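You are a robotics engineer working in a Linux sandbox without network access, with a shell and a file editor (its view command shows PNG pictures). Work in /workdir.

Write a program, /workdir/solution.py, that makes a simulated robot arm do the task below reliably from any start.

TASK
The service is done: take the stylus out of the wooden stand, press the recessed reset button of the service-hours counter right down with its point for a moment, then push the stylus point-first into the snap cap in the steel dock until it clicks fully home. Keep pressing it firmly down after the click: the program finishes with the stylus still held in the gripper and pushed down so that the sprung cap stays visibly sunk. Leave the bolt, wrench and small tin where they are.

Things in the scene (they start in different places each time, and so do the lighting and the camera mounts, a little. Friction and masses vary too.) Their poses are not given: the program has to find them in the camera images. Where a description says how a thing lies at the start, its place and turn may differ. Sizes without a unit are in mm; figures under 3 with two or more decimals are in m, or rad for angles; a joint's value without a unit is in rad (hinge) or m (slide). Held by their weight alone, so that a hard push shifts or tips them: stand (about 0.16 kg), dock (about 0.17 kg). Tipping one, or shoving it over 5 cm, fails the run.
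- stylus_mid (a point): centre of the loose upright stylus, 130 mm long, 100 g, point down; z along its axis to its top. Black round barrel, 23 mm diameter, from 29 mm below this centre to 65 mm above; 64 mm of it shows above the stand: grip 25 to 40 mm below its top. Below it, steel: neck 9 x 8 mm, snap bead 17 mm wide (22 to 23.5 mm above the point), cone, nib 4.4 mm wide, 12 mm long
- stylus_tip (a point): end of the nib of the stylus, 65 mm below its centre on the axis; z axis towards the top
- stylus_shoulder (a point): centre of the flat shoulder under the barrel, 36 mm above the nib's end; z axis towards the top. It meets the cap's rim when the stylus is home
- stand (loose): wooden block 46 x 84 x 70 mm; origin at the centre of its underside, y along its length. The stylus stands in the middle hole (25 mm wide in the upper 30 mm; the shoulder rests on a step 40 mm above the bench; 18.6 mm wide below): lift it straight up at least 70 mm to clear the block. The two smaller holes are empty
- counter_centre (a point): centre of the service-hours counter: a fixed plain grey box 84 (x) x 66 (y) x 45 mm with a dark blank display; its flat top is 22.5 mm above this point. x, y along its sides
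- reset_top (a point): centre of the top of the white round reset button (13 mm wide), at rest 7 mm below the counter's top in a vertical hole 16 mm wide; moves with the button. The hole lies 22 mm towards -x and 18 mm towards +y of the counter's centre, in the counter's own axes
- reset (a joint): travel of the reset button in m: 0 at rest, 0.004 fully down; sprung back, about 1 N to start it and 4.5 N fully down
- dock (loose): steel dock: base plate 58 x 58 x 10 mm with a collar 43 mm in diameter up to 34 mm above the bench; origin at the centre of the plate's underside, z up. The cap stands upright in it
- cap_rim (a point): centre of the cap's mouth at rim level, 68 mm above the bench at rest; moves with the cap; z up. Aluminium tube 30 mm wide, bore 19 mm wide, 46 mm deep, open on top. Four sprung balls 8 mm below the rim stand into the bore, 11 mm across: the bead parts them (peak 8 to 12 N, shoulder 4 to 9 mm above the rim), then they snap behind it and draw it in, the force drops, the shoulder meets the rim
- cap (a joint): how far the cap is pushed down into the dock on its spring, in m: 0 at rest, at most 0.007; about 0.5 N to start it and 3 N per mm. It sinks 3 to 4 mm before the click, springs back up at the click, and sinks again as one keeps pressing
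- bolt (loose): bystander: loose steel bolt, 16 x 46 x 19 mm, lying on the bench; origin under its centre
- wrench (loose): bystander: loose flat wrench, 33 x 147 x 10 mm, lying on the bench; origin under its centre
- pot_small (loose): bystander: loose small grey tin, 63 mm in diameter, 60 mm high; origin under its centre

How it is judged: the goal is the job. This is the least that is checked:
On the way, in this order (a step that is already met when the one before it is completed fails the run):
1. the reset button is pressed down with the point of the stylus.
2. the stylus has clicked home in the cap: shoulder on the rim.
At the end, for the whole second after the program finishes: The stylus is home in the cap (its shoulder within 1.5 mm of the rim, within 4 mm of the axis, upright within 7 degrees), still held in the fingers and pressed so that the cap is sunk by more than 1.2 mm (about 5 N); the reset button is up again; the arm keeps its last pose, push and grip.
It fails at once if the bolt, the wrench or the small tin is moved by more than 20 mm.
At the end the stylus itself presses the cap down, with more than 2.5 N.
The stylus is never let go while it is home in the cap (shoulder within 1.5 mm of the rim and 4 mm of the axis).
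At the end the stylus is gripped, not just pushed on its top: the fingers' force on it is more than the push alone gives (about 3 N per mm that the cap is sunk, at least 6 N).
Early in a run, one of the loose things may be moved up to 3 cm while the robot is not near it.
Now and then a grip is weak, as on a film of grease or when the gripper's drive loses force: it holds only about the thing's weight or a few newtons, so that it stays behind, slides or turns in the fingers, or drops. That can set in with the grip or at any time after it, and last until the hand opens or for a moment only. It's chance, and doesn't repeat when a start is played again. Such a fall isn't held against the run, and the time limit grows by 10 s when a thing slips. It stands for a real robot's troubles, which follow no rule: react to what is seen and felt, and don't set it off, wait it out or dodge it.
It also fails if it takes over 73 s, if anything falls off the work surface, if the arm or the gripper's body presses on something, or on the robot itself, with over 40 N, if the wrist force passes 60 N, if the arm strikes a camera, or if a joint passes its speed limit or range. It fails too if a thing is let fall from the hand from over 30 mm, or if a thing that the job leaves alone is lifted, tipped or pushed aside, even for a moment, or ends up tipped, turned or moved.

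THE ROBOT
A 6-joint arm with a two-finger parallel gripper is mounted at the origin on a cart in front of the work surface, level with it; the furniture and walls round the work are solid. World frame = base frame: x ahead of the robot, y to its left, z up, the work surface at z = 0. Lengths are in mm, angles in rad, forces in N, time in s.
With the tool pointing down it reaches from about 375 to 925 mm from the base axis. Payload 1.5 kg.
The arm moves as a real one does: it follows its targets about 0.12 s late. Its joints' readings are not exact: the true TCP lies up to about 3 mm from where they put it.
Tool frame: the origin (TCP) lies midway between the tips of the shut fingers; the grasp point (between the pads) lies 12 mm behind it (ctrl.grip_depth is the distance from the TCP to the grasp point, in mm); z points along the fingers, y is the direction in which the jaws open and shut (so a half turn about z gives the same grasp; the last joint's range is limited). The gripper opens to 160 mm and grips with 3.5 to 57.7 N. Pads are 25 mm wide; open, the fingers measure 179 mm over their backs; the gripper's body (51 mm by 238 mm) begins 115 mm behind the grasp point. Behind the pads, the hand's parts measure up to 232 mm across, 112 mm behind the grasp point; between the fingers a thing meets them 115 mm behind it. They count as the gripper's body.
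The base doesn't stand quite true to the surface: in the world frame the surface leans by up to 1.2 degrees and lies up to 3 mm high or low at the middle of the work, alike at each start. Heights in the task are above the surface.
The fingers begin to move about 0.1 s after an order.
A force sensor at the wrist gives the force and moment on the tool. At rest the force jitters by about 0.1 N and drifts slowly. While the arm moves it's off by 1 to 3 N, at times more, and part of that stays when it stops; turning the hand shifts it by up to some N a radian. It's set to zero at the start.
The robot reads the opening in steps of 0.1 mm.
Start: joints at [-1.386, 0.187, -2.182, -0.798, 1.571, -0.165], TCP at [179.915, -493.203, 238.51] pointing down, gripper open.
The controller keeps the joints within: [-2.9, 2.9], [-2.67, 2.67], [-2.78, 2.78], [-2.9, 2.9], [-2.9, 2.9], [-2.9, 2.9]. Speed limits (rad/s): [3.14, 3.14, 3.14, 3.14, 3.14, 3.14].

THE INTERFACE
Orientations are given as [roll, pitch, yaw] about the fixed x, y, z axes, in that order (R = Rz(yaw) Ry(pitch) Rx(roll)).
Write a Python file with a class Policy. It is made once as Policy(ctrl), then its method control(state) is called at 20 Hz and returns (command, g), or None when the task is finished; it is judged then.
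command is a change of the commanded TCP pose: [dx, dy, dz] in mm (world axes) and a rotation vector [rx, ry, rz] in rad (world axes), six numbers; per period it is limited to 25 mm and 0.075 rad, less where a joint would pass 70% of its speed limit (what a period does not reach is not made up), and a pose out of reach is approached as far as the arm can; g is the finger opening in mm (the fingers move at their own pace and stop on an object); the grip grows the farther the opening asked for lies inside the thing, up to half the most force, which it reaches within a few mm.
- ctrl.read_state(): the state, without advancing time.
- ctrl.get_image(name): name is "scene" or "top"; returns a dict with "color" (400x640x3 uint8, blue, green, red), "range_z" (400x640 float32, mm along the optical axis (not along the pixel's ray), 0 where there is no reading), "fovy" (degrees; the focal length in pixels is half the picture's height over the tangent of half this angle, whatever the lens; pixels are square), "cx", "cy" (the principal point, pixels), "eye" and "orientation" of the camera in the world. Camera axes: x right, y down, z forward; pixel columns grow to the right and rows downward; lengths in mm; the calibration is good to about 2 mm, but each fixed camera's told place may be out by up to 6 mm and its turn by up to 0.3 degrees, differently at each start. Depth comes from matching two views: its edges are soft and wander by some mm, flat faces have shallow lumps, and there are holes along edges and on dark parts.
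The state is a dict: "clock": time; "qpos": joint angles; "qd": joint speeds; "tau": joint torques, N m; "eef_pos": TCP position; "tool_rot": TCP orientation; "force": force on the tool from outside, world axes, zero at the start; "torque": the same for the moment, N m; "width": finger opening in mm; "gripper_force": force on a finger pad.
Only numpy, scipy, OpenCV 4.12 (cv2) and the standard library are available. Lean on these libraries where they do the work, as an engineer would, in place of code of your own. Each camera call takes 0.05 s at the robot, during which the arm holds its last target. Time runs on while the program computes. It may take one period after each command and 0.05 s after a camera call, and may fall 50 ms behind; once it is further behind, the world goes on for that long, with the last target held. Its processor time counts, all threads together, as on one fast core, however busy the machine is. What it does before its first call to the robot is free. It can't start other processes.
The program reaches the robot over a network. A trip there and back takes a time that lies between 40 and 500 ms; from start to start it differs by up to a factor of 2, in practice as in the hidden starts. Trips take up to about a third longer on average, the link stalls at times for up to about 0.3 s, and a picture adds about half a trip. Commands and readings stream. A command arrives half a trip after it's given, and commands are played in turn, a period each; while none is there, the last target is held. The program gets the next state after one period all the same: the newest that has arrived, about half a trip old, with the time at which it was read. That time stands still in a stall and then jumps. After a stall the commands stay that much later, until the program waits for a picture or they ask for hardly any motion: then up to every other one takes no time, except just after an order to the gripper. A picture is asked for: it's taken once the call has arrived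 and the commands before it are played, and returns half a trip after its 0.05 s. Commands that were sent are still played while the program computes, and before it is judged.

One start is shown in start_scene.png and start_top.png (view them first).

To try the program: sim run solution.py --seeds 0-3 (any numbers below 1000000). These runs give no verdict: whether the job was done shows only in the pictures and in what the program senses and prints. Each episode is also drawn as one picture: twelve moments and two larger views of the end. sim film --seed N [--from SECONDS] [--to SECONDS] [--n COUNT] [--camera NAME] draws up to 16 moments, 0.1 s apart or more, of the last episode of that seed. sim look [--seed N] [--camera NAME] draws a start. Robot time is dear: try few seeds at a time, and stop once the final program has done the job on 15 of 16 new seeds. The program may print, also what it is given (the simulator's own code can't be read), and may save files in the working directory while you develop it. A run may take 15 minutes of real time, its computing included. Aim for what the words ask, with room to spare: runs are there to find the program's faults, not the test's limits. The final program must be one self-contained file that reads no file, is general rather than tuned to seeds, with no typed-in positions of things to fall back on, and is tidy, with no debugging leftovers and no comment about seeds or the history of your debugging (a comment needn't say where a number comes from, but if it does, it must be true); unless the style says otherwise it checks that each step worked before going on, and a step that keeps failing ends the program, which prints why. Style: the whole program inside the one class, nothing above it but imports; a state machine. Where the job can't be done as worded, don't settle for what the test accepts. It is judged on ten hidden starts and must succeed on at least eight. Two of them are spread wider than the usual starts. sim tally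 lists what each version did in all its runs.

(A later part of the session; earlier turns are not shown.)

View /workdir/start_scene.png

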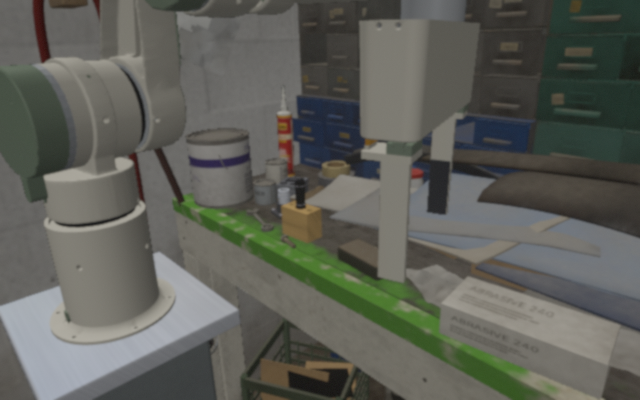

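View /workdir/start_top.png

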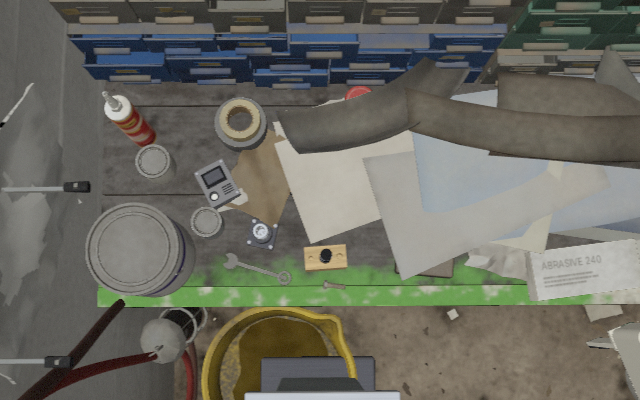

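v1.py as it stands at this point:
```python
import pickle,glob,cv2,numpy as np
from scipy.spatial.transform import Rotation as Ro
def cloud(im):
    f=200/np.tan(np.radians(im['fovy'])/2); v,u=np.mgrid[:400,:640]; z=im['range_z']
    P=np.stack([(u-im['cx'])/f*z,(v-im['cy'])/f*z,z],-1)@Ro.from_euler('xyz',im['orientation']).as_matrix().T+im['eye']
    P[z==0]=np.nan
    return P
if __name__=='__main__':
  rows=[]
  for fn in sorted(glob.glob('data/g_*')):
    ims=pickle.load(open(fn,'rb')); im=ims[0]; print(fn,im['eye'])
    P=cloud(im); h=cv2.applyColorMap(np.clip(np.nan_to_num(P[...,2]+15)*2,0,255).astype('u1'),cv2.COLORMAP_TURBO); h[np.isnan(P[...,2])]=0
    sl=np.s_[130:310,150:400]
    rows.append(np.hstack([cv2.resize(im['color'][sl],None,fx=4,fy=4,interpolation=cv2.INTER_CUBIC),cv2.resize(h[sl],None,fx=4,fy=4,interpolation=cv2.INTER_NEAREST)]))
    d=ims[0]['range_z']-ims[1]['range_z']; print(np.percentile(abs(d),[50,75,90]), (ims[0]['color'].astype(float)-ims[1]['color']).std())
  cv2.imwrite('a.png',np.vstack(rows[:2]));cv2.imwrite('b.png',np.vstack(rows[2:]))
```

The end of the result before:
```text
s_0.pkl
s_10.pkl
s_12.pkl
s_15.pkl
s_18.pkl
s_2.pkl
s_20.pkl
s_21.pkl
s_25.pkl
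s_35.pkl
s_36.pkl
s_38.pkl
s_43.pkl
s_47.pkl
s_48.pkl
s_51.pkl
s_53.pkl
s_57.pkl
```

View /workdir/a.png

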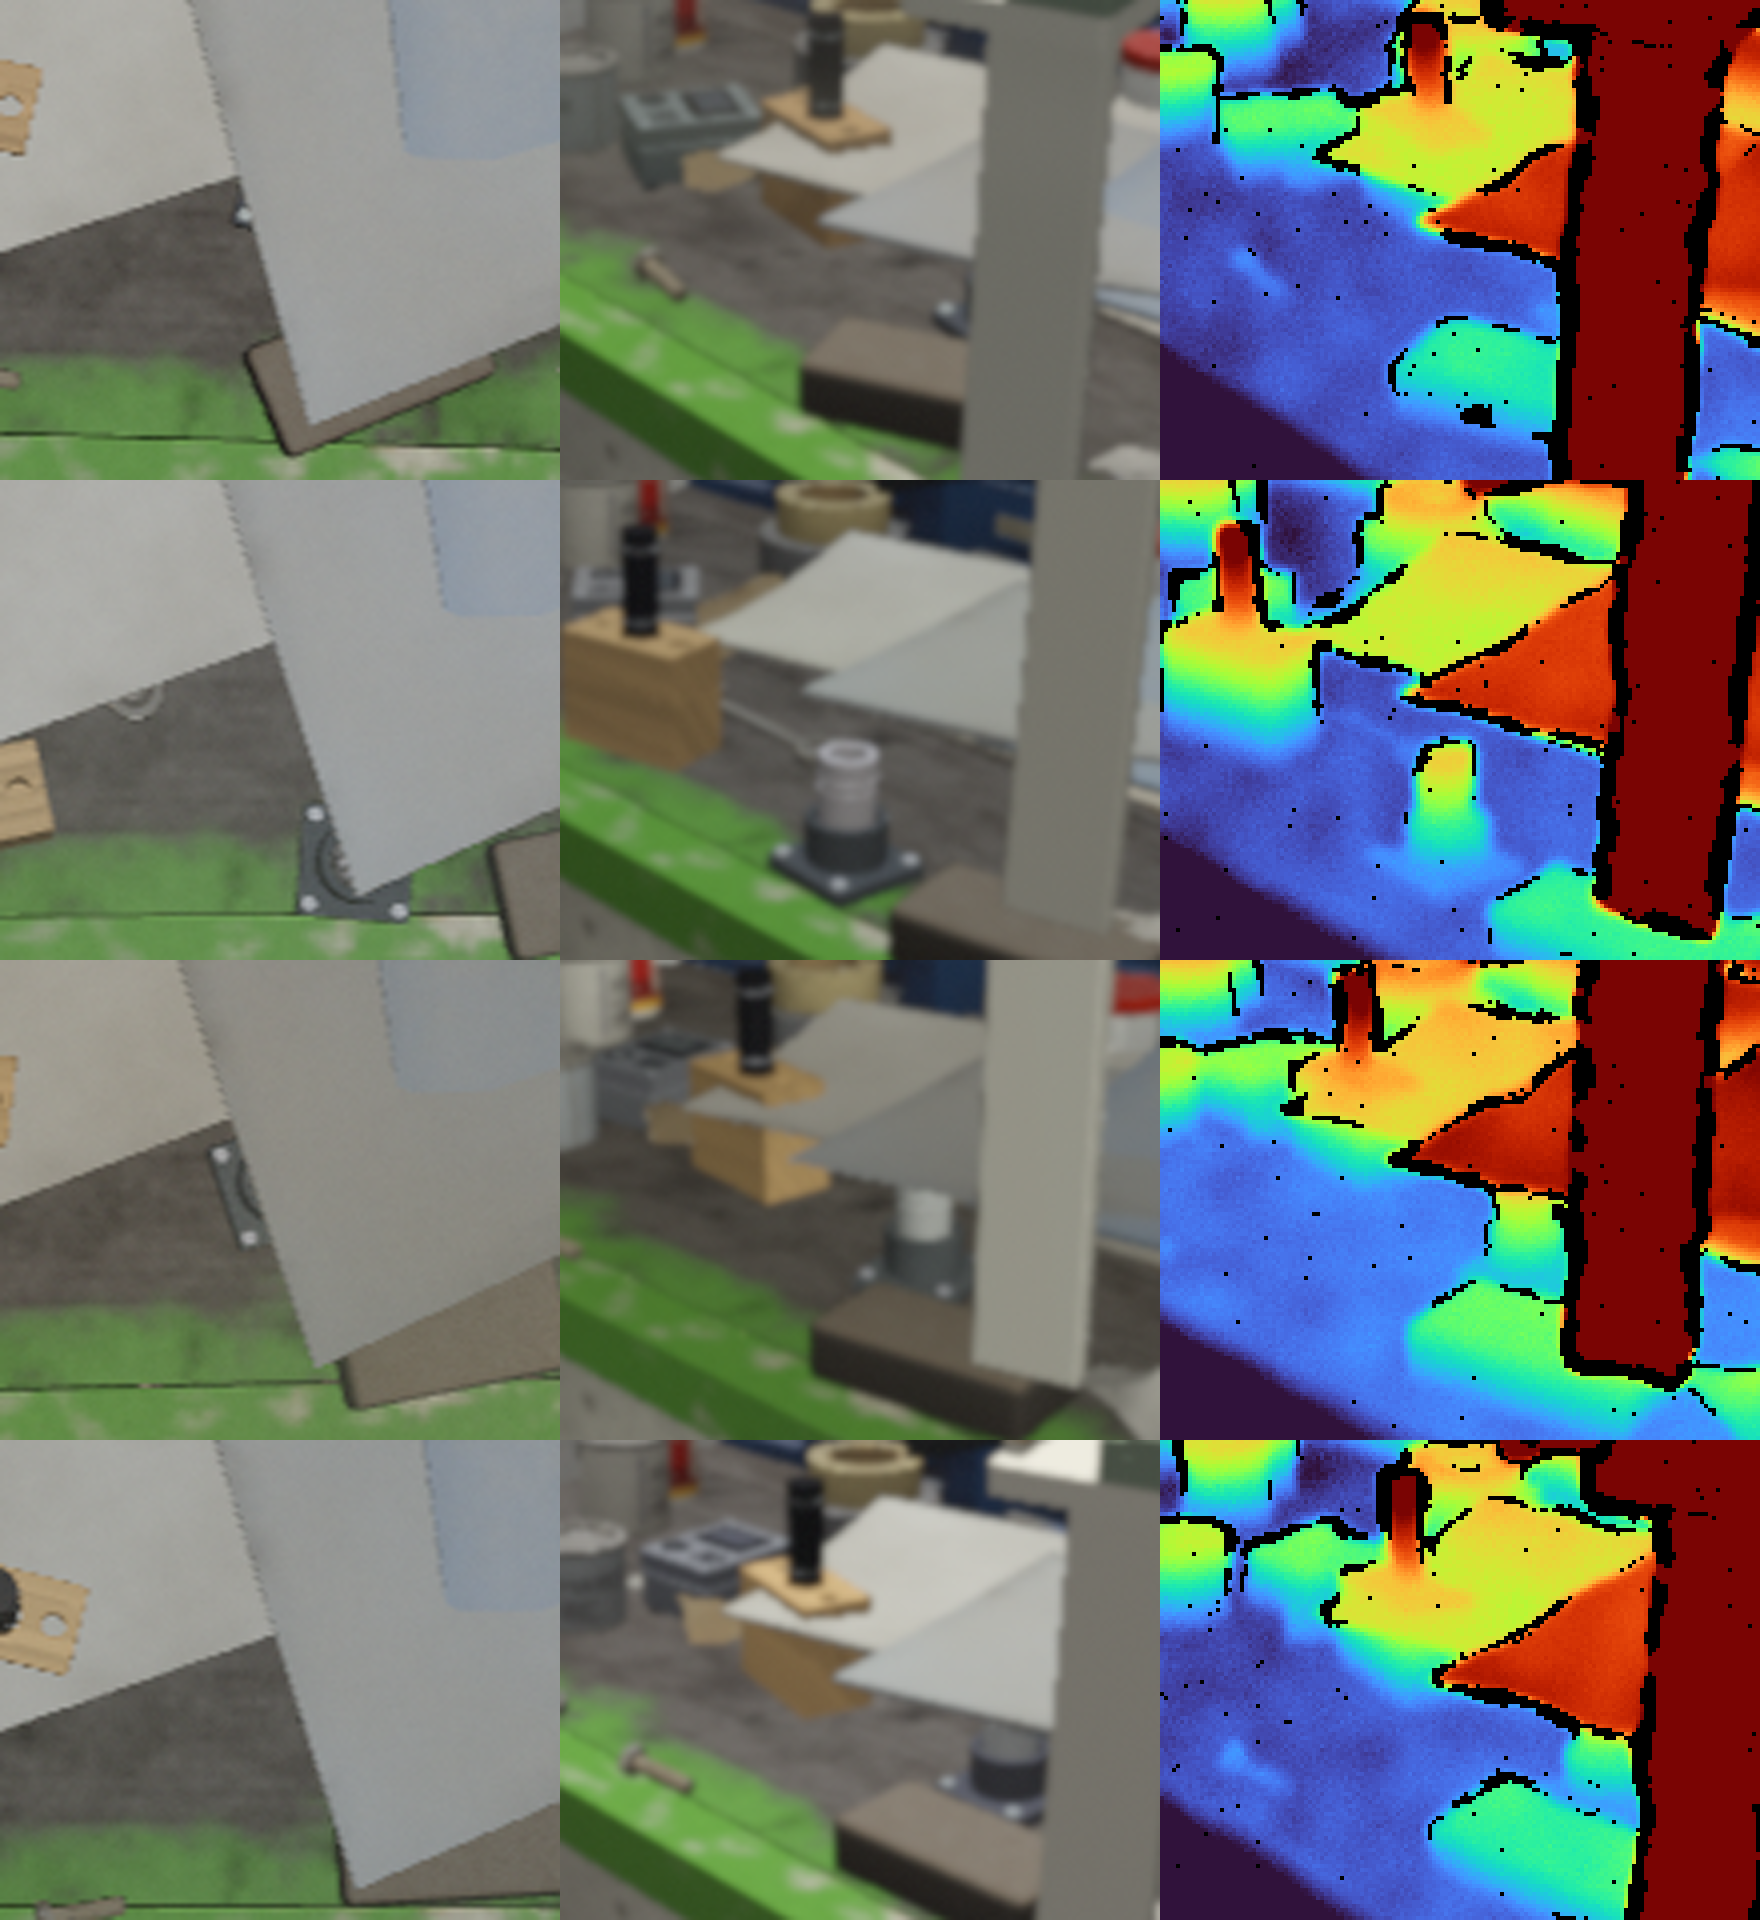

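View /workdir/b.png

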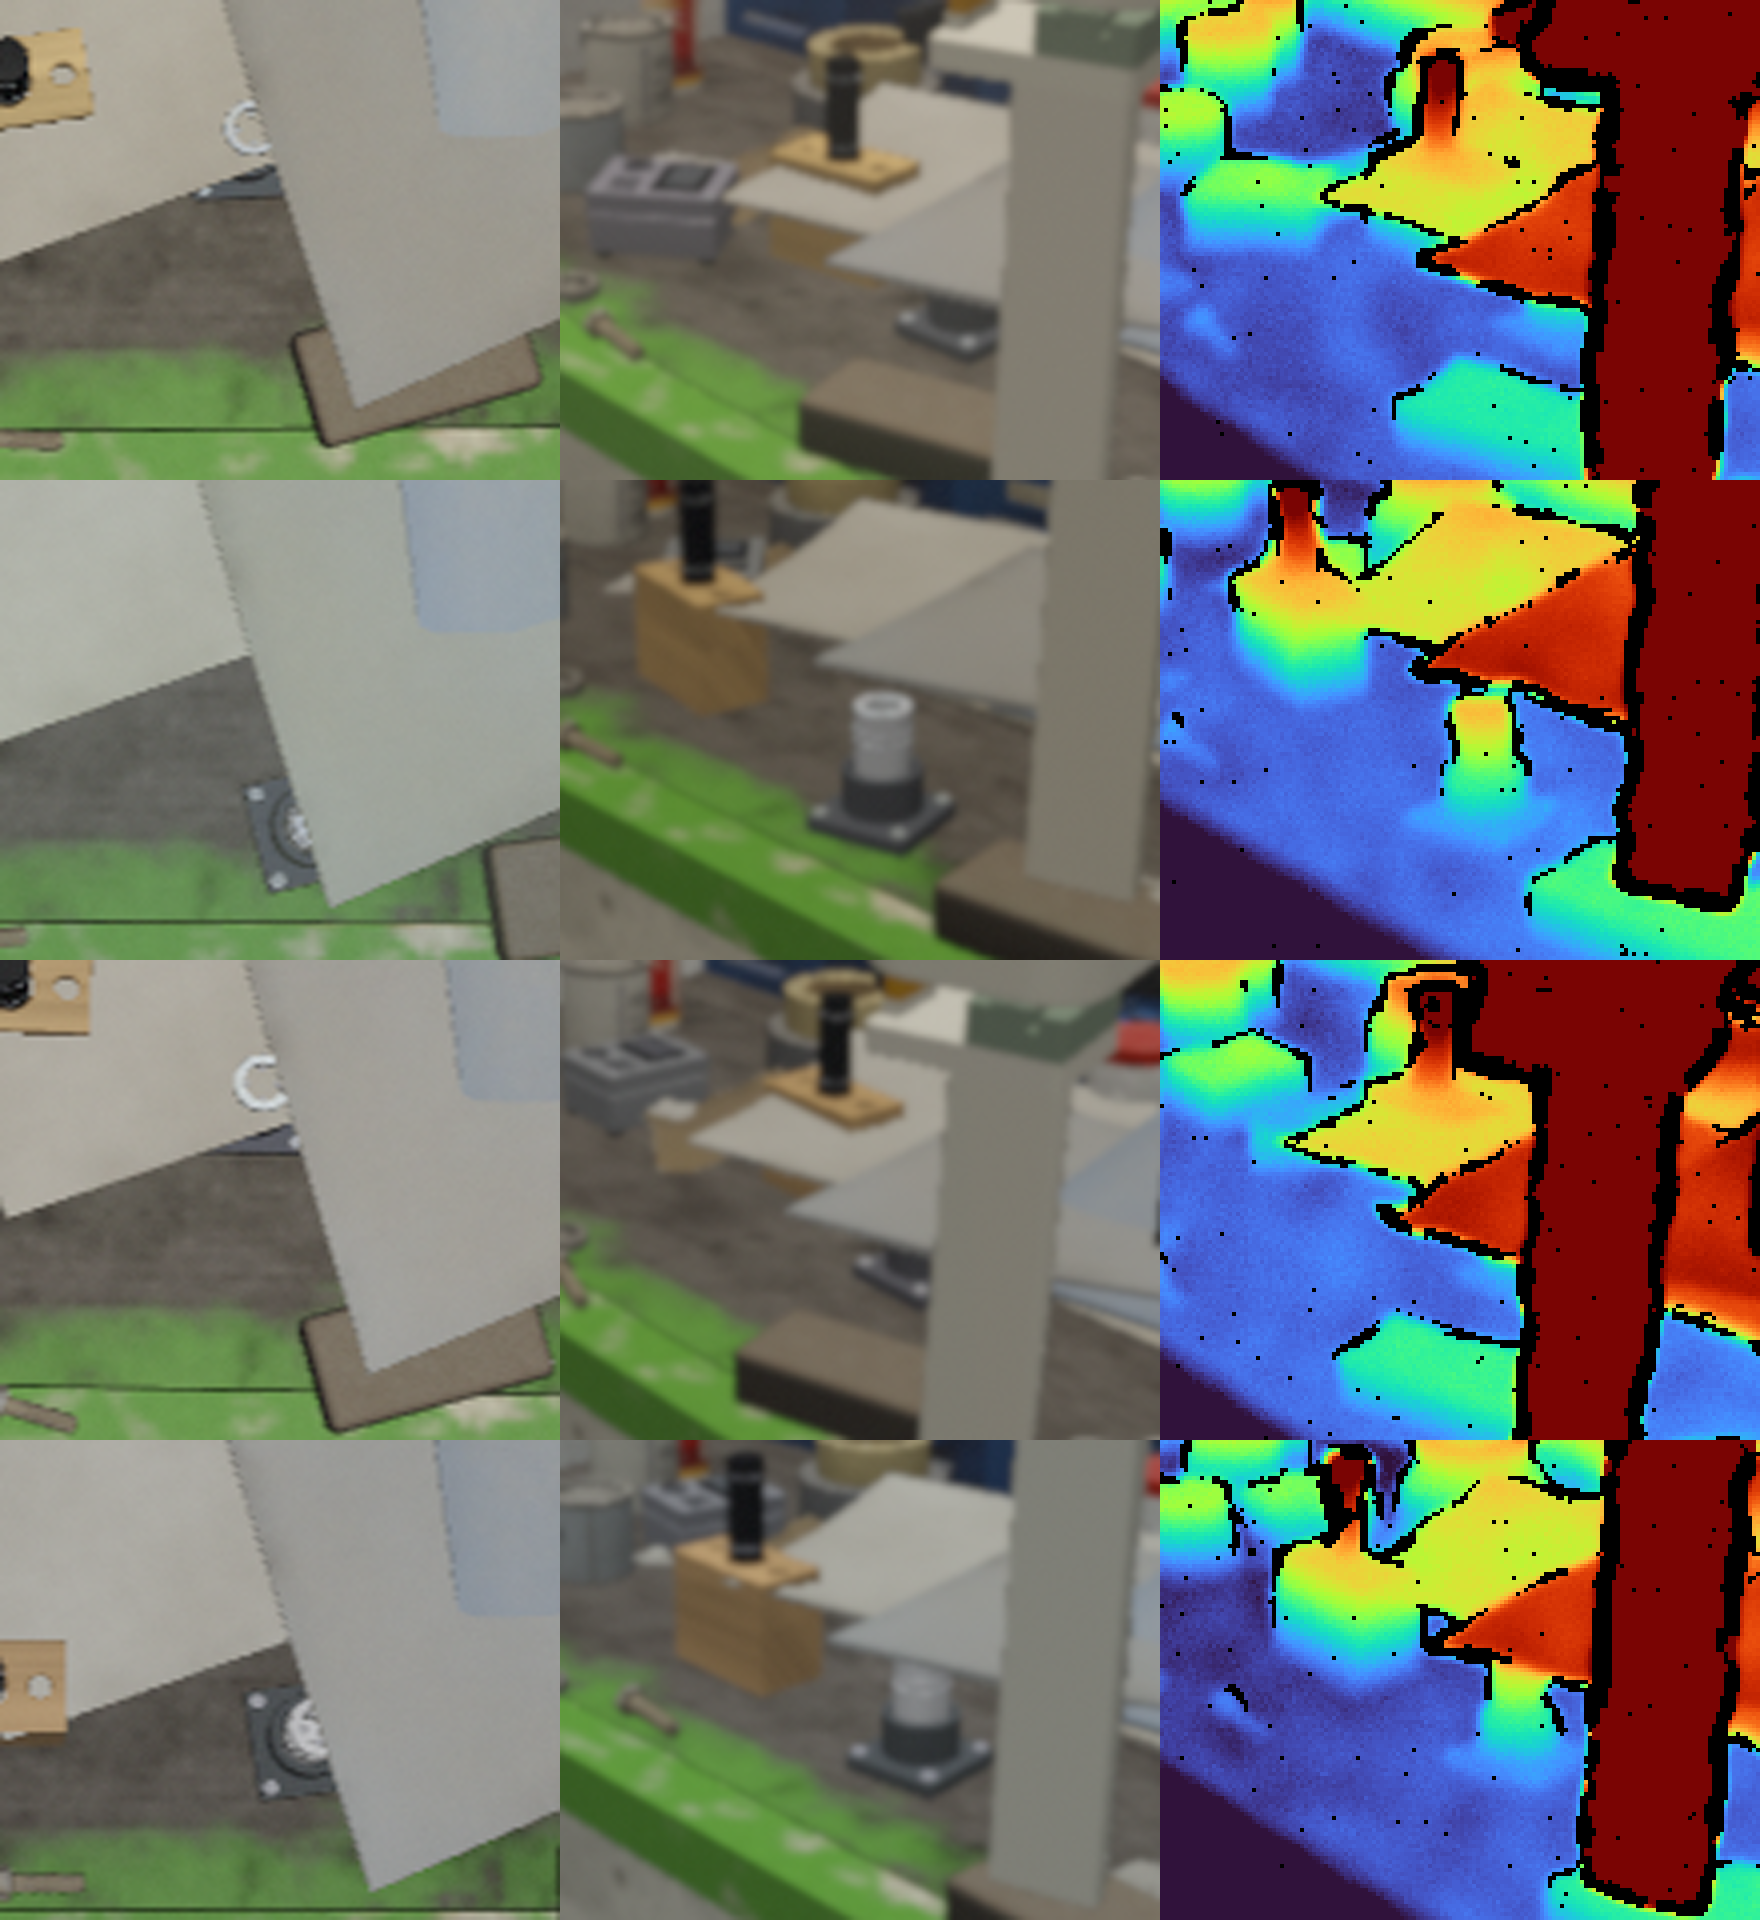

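```bash
cd /workdir; cat > ex.py <<'E'
import numpy as np, pickle
from scipy.spatial.transform import Rotation as Ro
class Policy:
    def __init__(s, ctrl):
        s.c=ctrl; s.gen=None; s.g=160; s.log=[]; s.out=[]
    def control(s, st):
        s.st=st
        if s.gen is None:
            s.p=st['eef_pos'].copy(); s.R=Ro.from_euler('xyz',st['tool_rot']); s.gen=s.run()
        s.log.append((s.p.copy(),st))
        return next(s.gen,None)
    def go(s,p,R,hold=12):
        p0=s.p.copy(); d=np.array(p)-p0; r=(R*s.R.inv()).as_rotvec()
        n=int(max(np.linalg.norm(d)/12,np.linalg.norm(r)/.04,8)); a=np.diff((1-np.cos(np.linspace(0,np.pi,n+1)))/2)
        for k in a:
            s.p=s.p+d*k
            yield np.r_[d*k,r*k],s.g
        s.R=R
        for i in range(hold): yield np.zeros(6),s.g
        st=s.st; np.set_printoptions(precision=3,suppress=True,linewidth=200)
        print(st['clock'],st['eef_pos']-p,(Ro.from_euler('xyz',st['tool_rot'])*R.inv()).as_rotvec(),st['qpos'],st['force'],st['width'])
    def run(s):
        D=Ro.from_euler('x',np.pi); T=lambda a,d:Ro.from_euler(a,d,degrees=True)
        for p,R,g in [([330,-330,330],T('z',-30)*D,160),([450,50,230],D,160),([500,50,230],T('y',-35)*D,70),([500,50,230],T('y',-35)*D,0),([480,100,230],T('x',35)*D,70),([480,100,230],T('x',35)*T('z',90)*D,70),([560,230,230],D,70),([450,0,200],D,70)]:
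            s.g=g
            yield from s.go(p,R,20)
            s.out.append((s.st,s.c.get_image('top'),s.c.get_image('scene')))
        pickle.dump((s.out,s.log),open('/workdir/data/ex.pkl','wb'))
E
sim run ex.py --seeds 12; python3 -c "
from v1 import *
o,l=pickle.load(open('data/ex.pkl','rb'))
cv2.imwrite('a.png',np.vstack([np.hstack([o[i][1]['color'][:,100:560],o[i][2]['color'][:,100:560],o[i+1][1]['color'][:,100:560],o[i+1][2]['color'][:,100:560]]) for i in range(0,8,2)]))
P=cloud(o[0][1])
for u,v in [(135,248),(110,100),(120,110),(153,160),(240,105),(330,130),(420,80),(500,130),(450,160),(580,265)]: print(u,v,P[v,u])
for p,st in l[:50]: print(st['clock'],p.round(1),st['eef_pos'].round(1),st['force'].round(1))
"
```

View /workdir/a.png

```text
seed 12: ran (21.92 s)
  peaks (forces smoothed over 0.04 s; joint_speed as a share of its limit): {'wrist_N': 4.17, 'joint_speed': 0.7}
  printed:
    1.9583 [ 0.231 -2.09   3.94 ] [-0.007 -0.008 -0.   ] [-0.976 -0.113 -2.151 -0.477  1.574 -0.452] [-0.421 -0.224 -0.104] 160.00799999999998
    4.9833 [ 0.551 -2.374  4.423] [-0.002 -0.012 -0.   ] [-0.086  0.04  -2.389 -0.87   1.57  -0.085] [-0.221 -0.086 -0.007] 160.00799999999998
    7.025 [-8.062 -2.352  2.781] [-0.002  0.115 -0.001] [-0.107  0.494 -2.73  -2.147  1.62  -0.094] [0.275 0.015 0.402] 69.94699999999999
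    8.8417 [-8.226 -2.318  2.35 ] [-0.001  0.116 -0.001] [-0.107  0.495 -2.73  -2.147  1.62  -0.094] [-0.035 -0.027  0.323] 0.45199999999999996
    11.2167 [-6.827 -5.289  1.523] [-0.036  0.064  0.055] [-0.283  0.142 -2.227 -0.528  2.091 -0.39 ] [-0.274 -0.287 -0.097] 69.94699999999999
    14.5 [-6.766 -5.168  1.586] [-0.084 -0.034 -0.013] [-0.28   0.112 -2.367 -0.788  2.086 -1.881] [0.122 0.292 0.297] 69.94699999999999
    17.8917 [-6.81  -5.141  1.54 ] [-0.036  0.084  0.009] [ 0.248  0.364 -1.881 -0.584  1.557  0.239] [-0.295 -0.384  0.174] 69.94699999999999
    20.2583 [-6.743 -5.012  1.603] [-0.036  0.084  0.009] [-0.176  0.119 -2.372 -0.844  1.521 -0.183] [ 0.272 -0.061  0.226] 69.94699999999999
seed 12 drawn, picture: /workdir/pics/film_23_12.png
1 run
135 248 [405.16640969 347.32803035 183.52291988]
110 100 [686.68343512 414.01655475 181.65591924]
120 110 [nan nan nan]
153 160 [596.61913018 351.76666767  69.25416736]
240 105 [735.61088103 183.5648144   17.34393214]
330 130 [652.09468426  -8.91496666 139.66903603]
420 80 [ 756.53116961 -185.09879685  151.71268225]
500 130 [ 640.45196408 -323.00817417  217.53695964]
450 160 [ 604.61033762 -252.61317309  113.26627768]
580 265 [ 403.66890968 -527.07037346   69.78605122]
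0.0 [ 179.5 -491.   234.4] [ 179.5 -491.   234.4] [0. 0. 0.]
0.0167 [ 180.4 -490.1  235. ] [ 179.5 -491.   234.4] [-0. -0.  0.]
0.0667 [ 183.2 -487.1  236.7] [ 179.5 -491.1  234.4] [ 0.  -0.   0.1]
0.1083 [ 187.7 -482.3  239.6] [ 179.5 -491.1  234.4] [-0.   0.1  0. ]
0.1667 [ 193.9 -475.7  243.5] [ 179.7 -490.7  234.8] [-0.9 -0.6 -1.2]
0.2167 [ 201.6 -467.5  248.4] [ 181.4 -489.6  236.6] [-0.6 -1.  -1. ]
0.2583 [ 210.5 -457.9  254.1] [ 183.9 -487.4  238.9] [-1.1 -1.5 -1. ]
0.3167 [ 220.6 -447.1  260.5] [ 189.5 -481.5  243. ] [-1.2 -1.7 -1.7]
0.3667 [ 231.5 -435.4  267.4] [ 196.3 -474.2  247.6] [ 0.3 -1.5 -1. ]
0.4167 [ 243.  -423.1  274.7] [ 204.5 -465.7  253.1] [-0.4 -1.1 -0.5]
0.4667 [ 254.8 -410.5  282.2] [ 213.8 -455.9  259.3] [-0.9 -0.9  0.2]
0.5167 [ 266.5 -397.9  289.7] [ 224.2 -444.9  266. ] [-0.9 -1.1 -0.3]
0.5667 [ 278.  -385.6  297. ] [ 235.3 -433.2  273.3] [-1.2 -0.5 -0. ]
0.6167 [ 288.9 -374.   303.9] [ 246.9 -421.2  280.9] [0.1 1.  1.1]
0.6667 [ 299.  -363.2  310.3] [ 257.3 -409.6  287.8] [-1.3 -0.2  0.7]
0.7167 [ 308.  -353.6  316. ] [ 268.2 -396.9  294.1] [-0.8  0.2 -0.8]
0.7667 [ 315.6 -345.4  320.9] [ 279.4 -384.8  301.2] [ 0.1  1.1 -0.9]
0.8167 [ 321.8 -338.8  324.8] [ 290.2 -373.6  308.4] [0.1 1.4 0.4]
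0.8667 [ 326.3 -333.9  327.7] [ 300.2 -363.2  315.1] [0.5 1.4 0.4]
0.9167 [ 329.1 -331.   329.4] [ 309.1 -353.8  320.9] [0.5 0.2 1.3]
0.9667 [ 330. -330.  330.] [ 316.5 -345.8  325.7] [0.4 1.2 0.5]
1.0167 [ 330. -330.  330.] [ 322.5 -339.4  329.6] [0.4 1.9 0.2]
1.0583 [ 330. -330.  330.] [ 326.2 -335.4  331.9] [0.1 1.1 0.6]
1.1167 [ 330. -330.  330.] [ 329.4 -332.3  333.9] [0.3 0.9 0.8]
1.1667 [ 330. -330.  330.] [ 330.2 -331.5  334.3] [0.1 0.2 0.6]
1.2167 [ 330. -330.  330.] [ 330.  -331.3  333.9] [-0.5 -0.2 -0.6]
1.2667 [ 330. -330.  330.] [ 329.9 -331.3  333.6] [-0.4 -0.  -0.1]
1.3167 [ 330. -330.  330.] [ 330.  -331.3  333.5] [-0.1  0.1 -0.1]
1.3667 [ 330. -330.  330.] [ 330.  -331.5  333.5] [-0.3 -0.2  0. ]
1.4167 [ 330. -330.  330.] [ 330.1 -331.7  333.5] [-0.2  0.  -0.1]
1.4667 [ 330. -330.  330.] [ 330.1 -331.8  333.6] [-0.2  0.1 -0. ]
1.5167 [ 330. -330.  330.] [ 330.1 -331.9  333.7] [-0.1  0.1 -0.2]
1.5583 [ 330. -330.  330.] [ 330.2 -331.9  333.7] [-0.4 -0.  -0.3]
1.6167 [ 330. -330.  330.] [ 330.2 -332.   333.8] [-0.1 -0.  -0.2]
1.6667 [ 330. -330.  330.] [ 330.2 -332.   333.8] [-0.3 -0.1  0.1]
1.7167 [ 330. -330.  330.] [ 330.2 -332.   333.9] [-0.2 -0.  -0.3]
1.7667 [ 330. -330.  330.] [ 330.2 -332.1  333.9] [-0.3 -0.1 -0.1]
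1.8167 [ 330. -330.  330.] [ 330.2 -332.1  333.9] [-0.3 -0.2 -0.1]
1.8583 [ 330. -330.  330.] [ 330.2 -332.1  333.9] [-0.3 -0.2 -0.1]
1.9167 [ 330. -330.  330.] [ 330.2 -332.1  333.9] [-0.4 -0.1 -0.2]
1.9583 [ 330. -330.  330.] [ 330.2 -332.1  333.9] [-0.4 -0.2 -0.1]
2.3333 [ 330.3 -329.2  329.8] [ 330.3 -332.2  334. ] [-0.5 -0.3 -0.2]
2.3833 [ 331.  -326.8  329.1] [ 330.3 -332.2  334. ] [-0.3 -0.1 -0. ]
2.425 [ 332.3 -322.7  328.1] [ 330.3 -332.2  334. ] [-0.4 -0.2 -0.1]
2.4833 [ 334.1 -317.2  326.6] [ 330.3 -332.3  334.1] [-0.6 -0.4 -0.3]
2.5333 [ 336.3 -310.1  324.8] [ 330.8 -331.8  334.1] [-0.6 -1.7  0.5]
2.5833 [ 339.  -301.5  322.5] [ 331.8 -329.   333.4] [-0.6 -1.3  0.8]
2.625 [ 342.1 -291.6  319.9] [ 332.9 -325.1  332.2] [-1.1 -0.5  0.4]
2.6833 [ 345.7 -280.4  317. ] [ 335.  -317.7  330. ] [-0.5 -0.9 -0.4]
2.7 [ 349.6 -268.   313.7] [ 335.7 -315.2  329.3] [-0.7 -0.5 -0.6]
```

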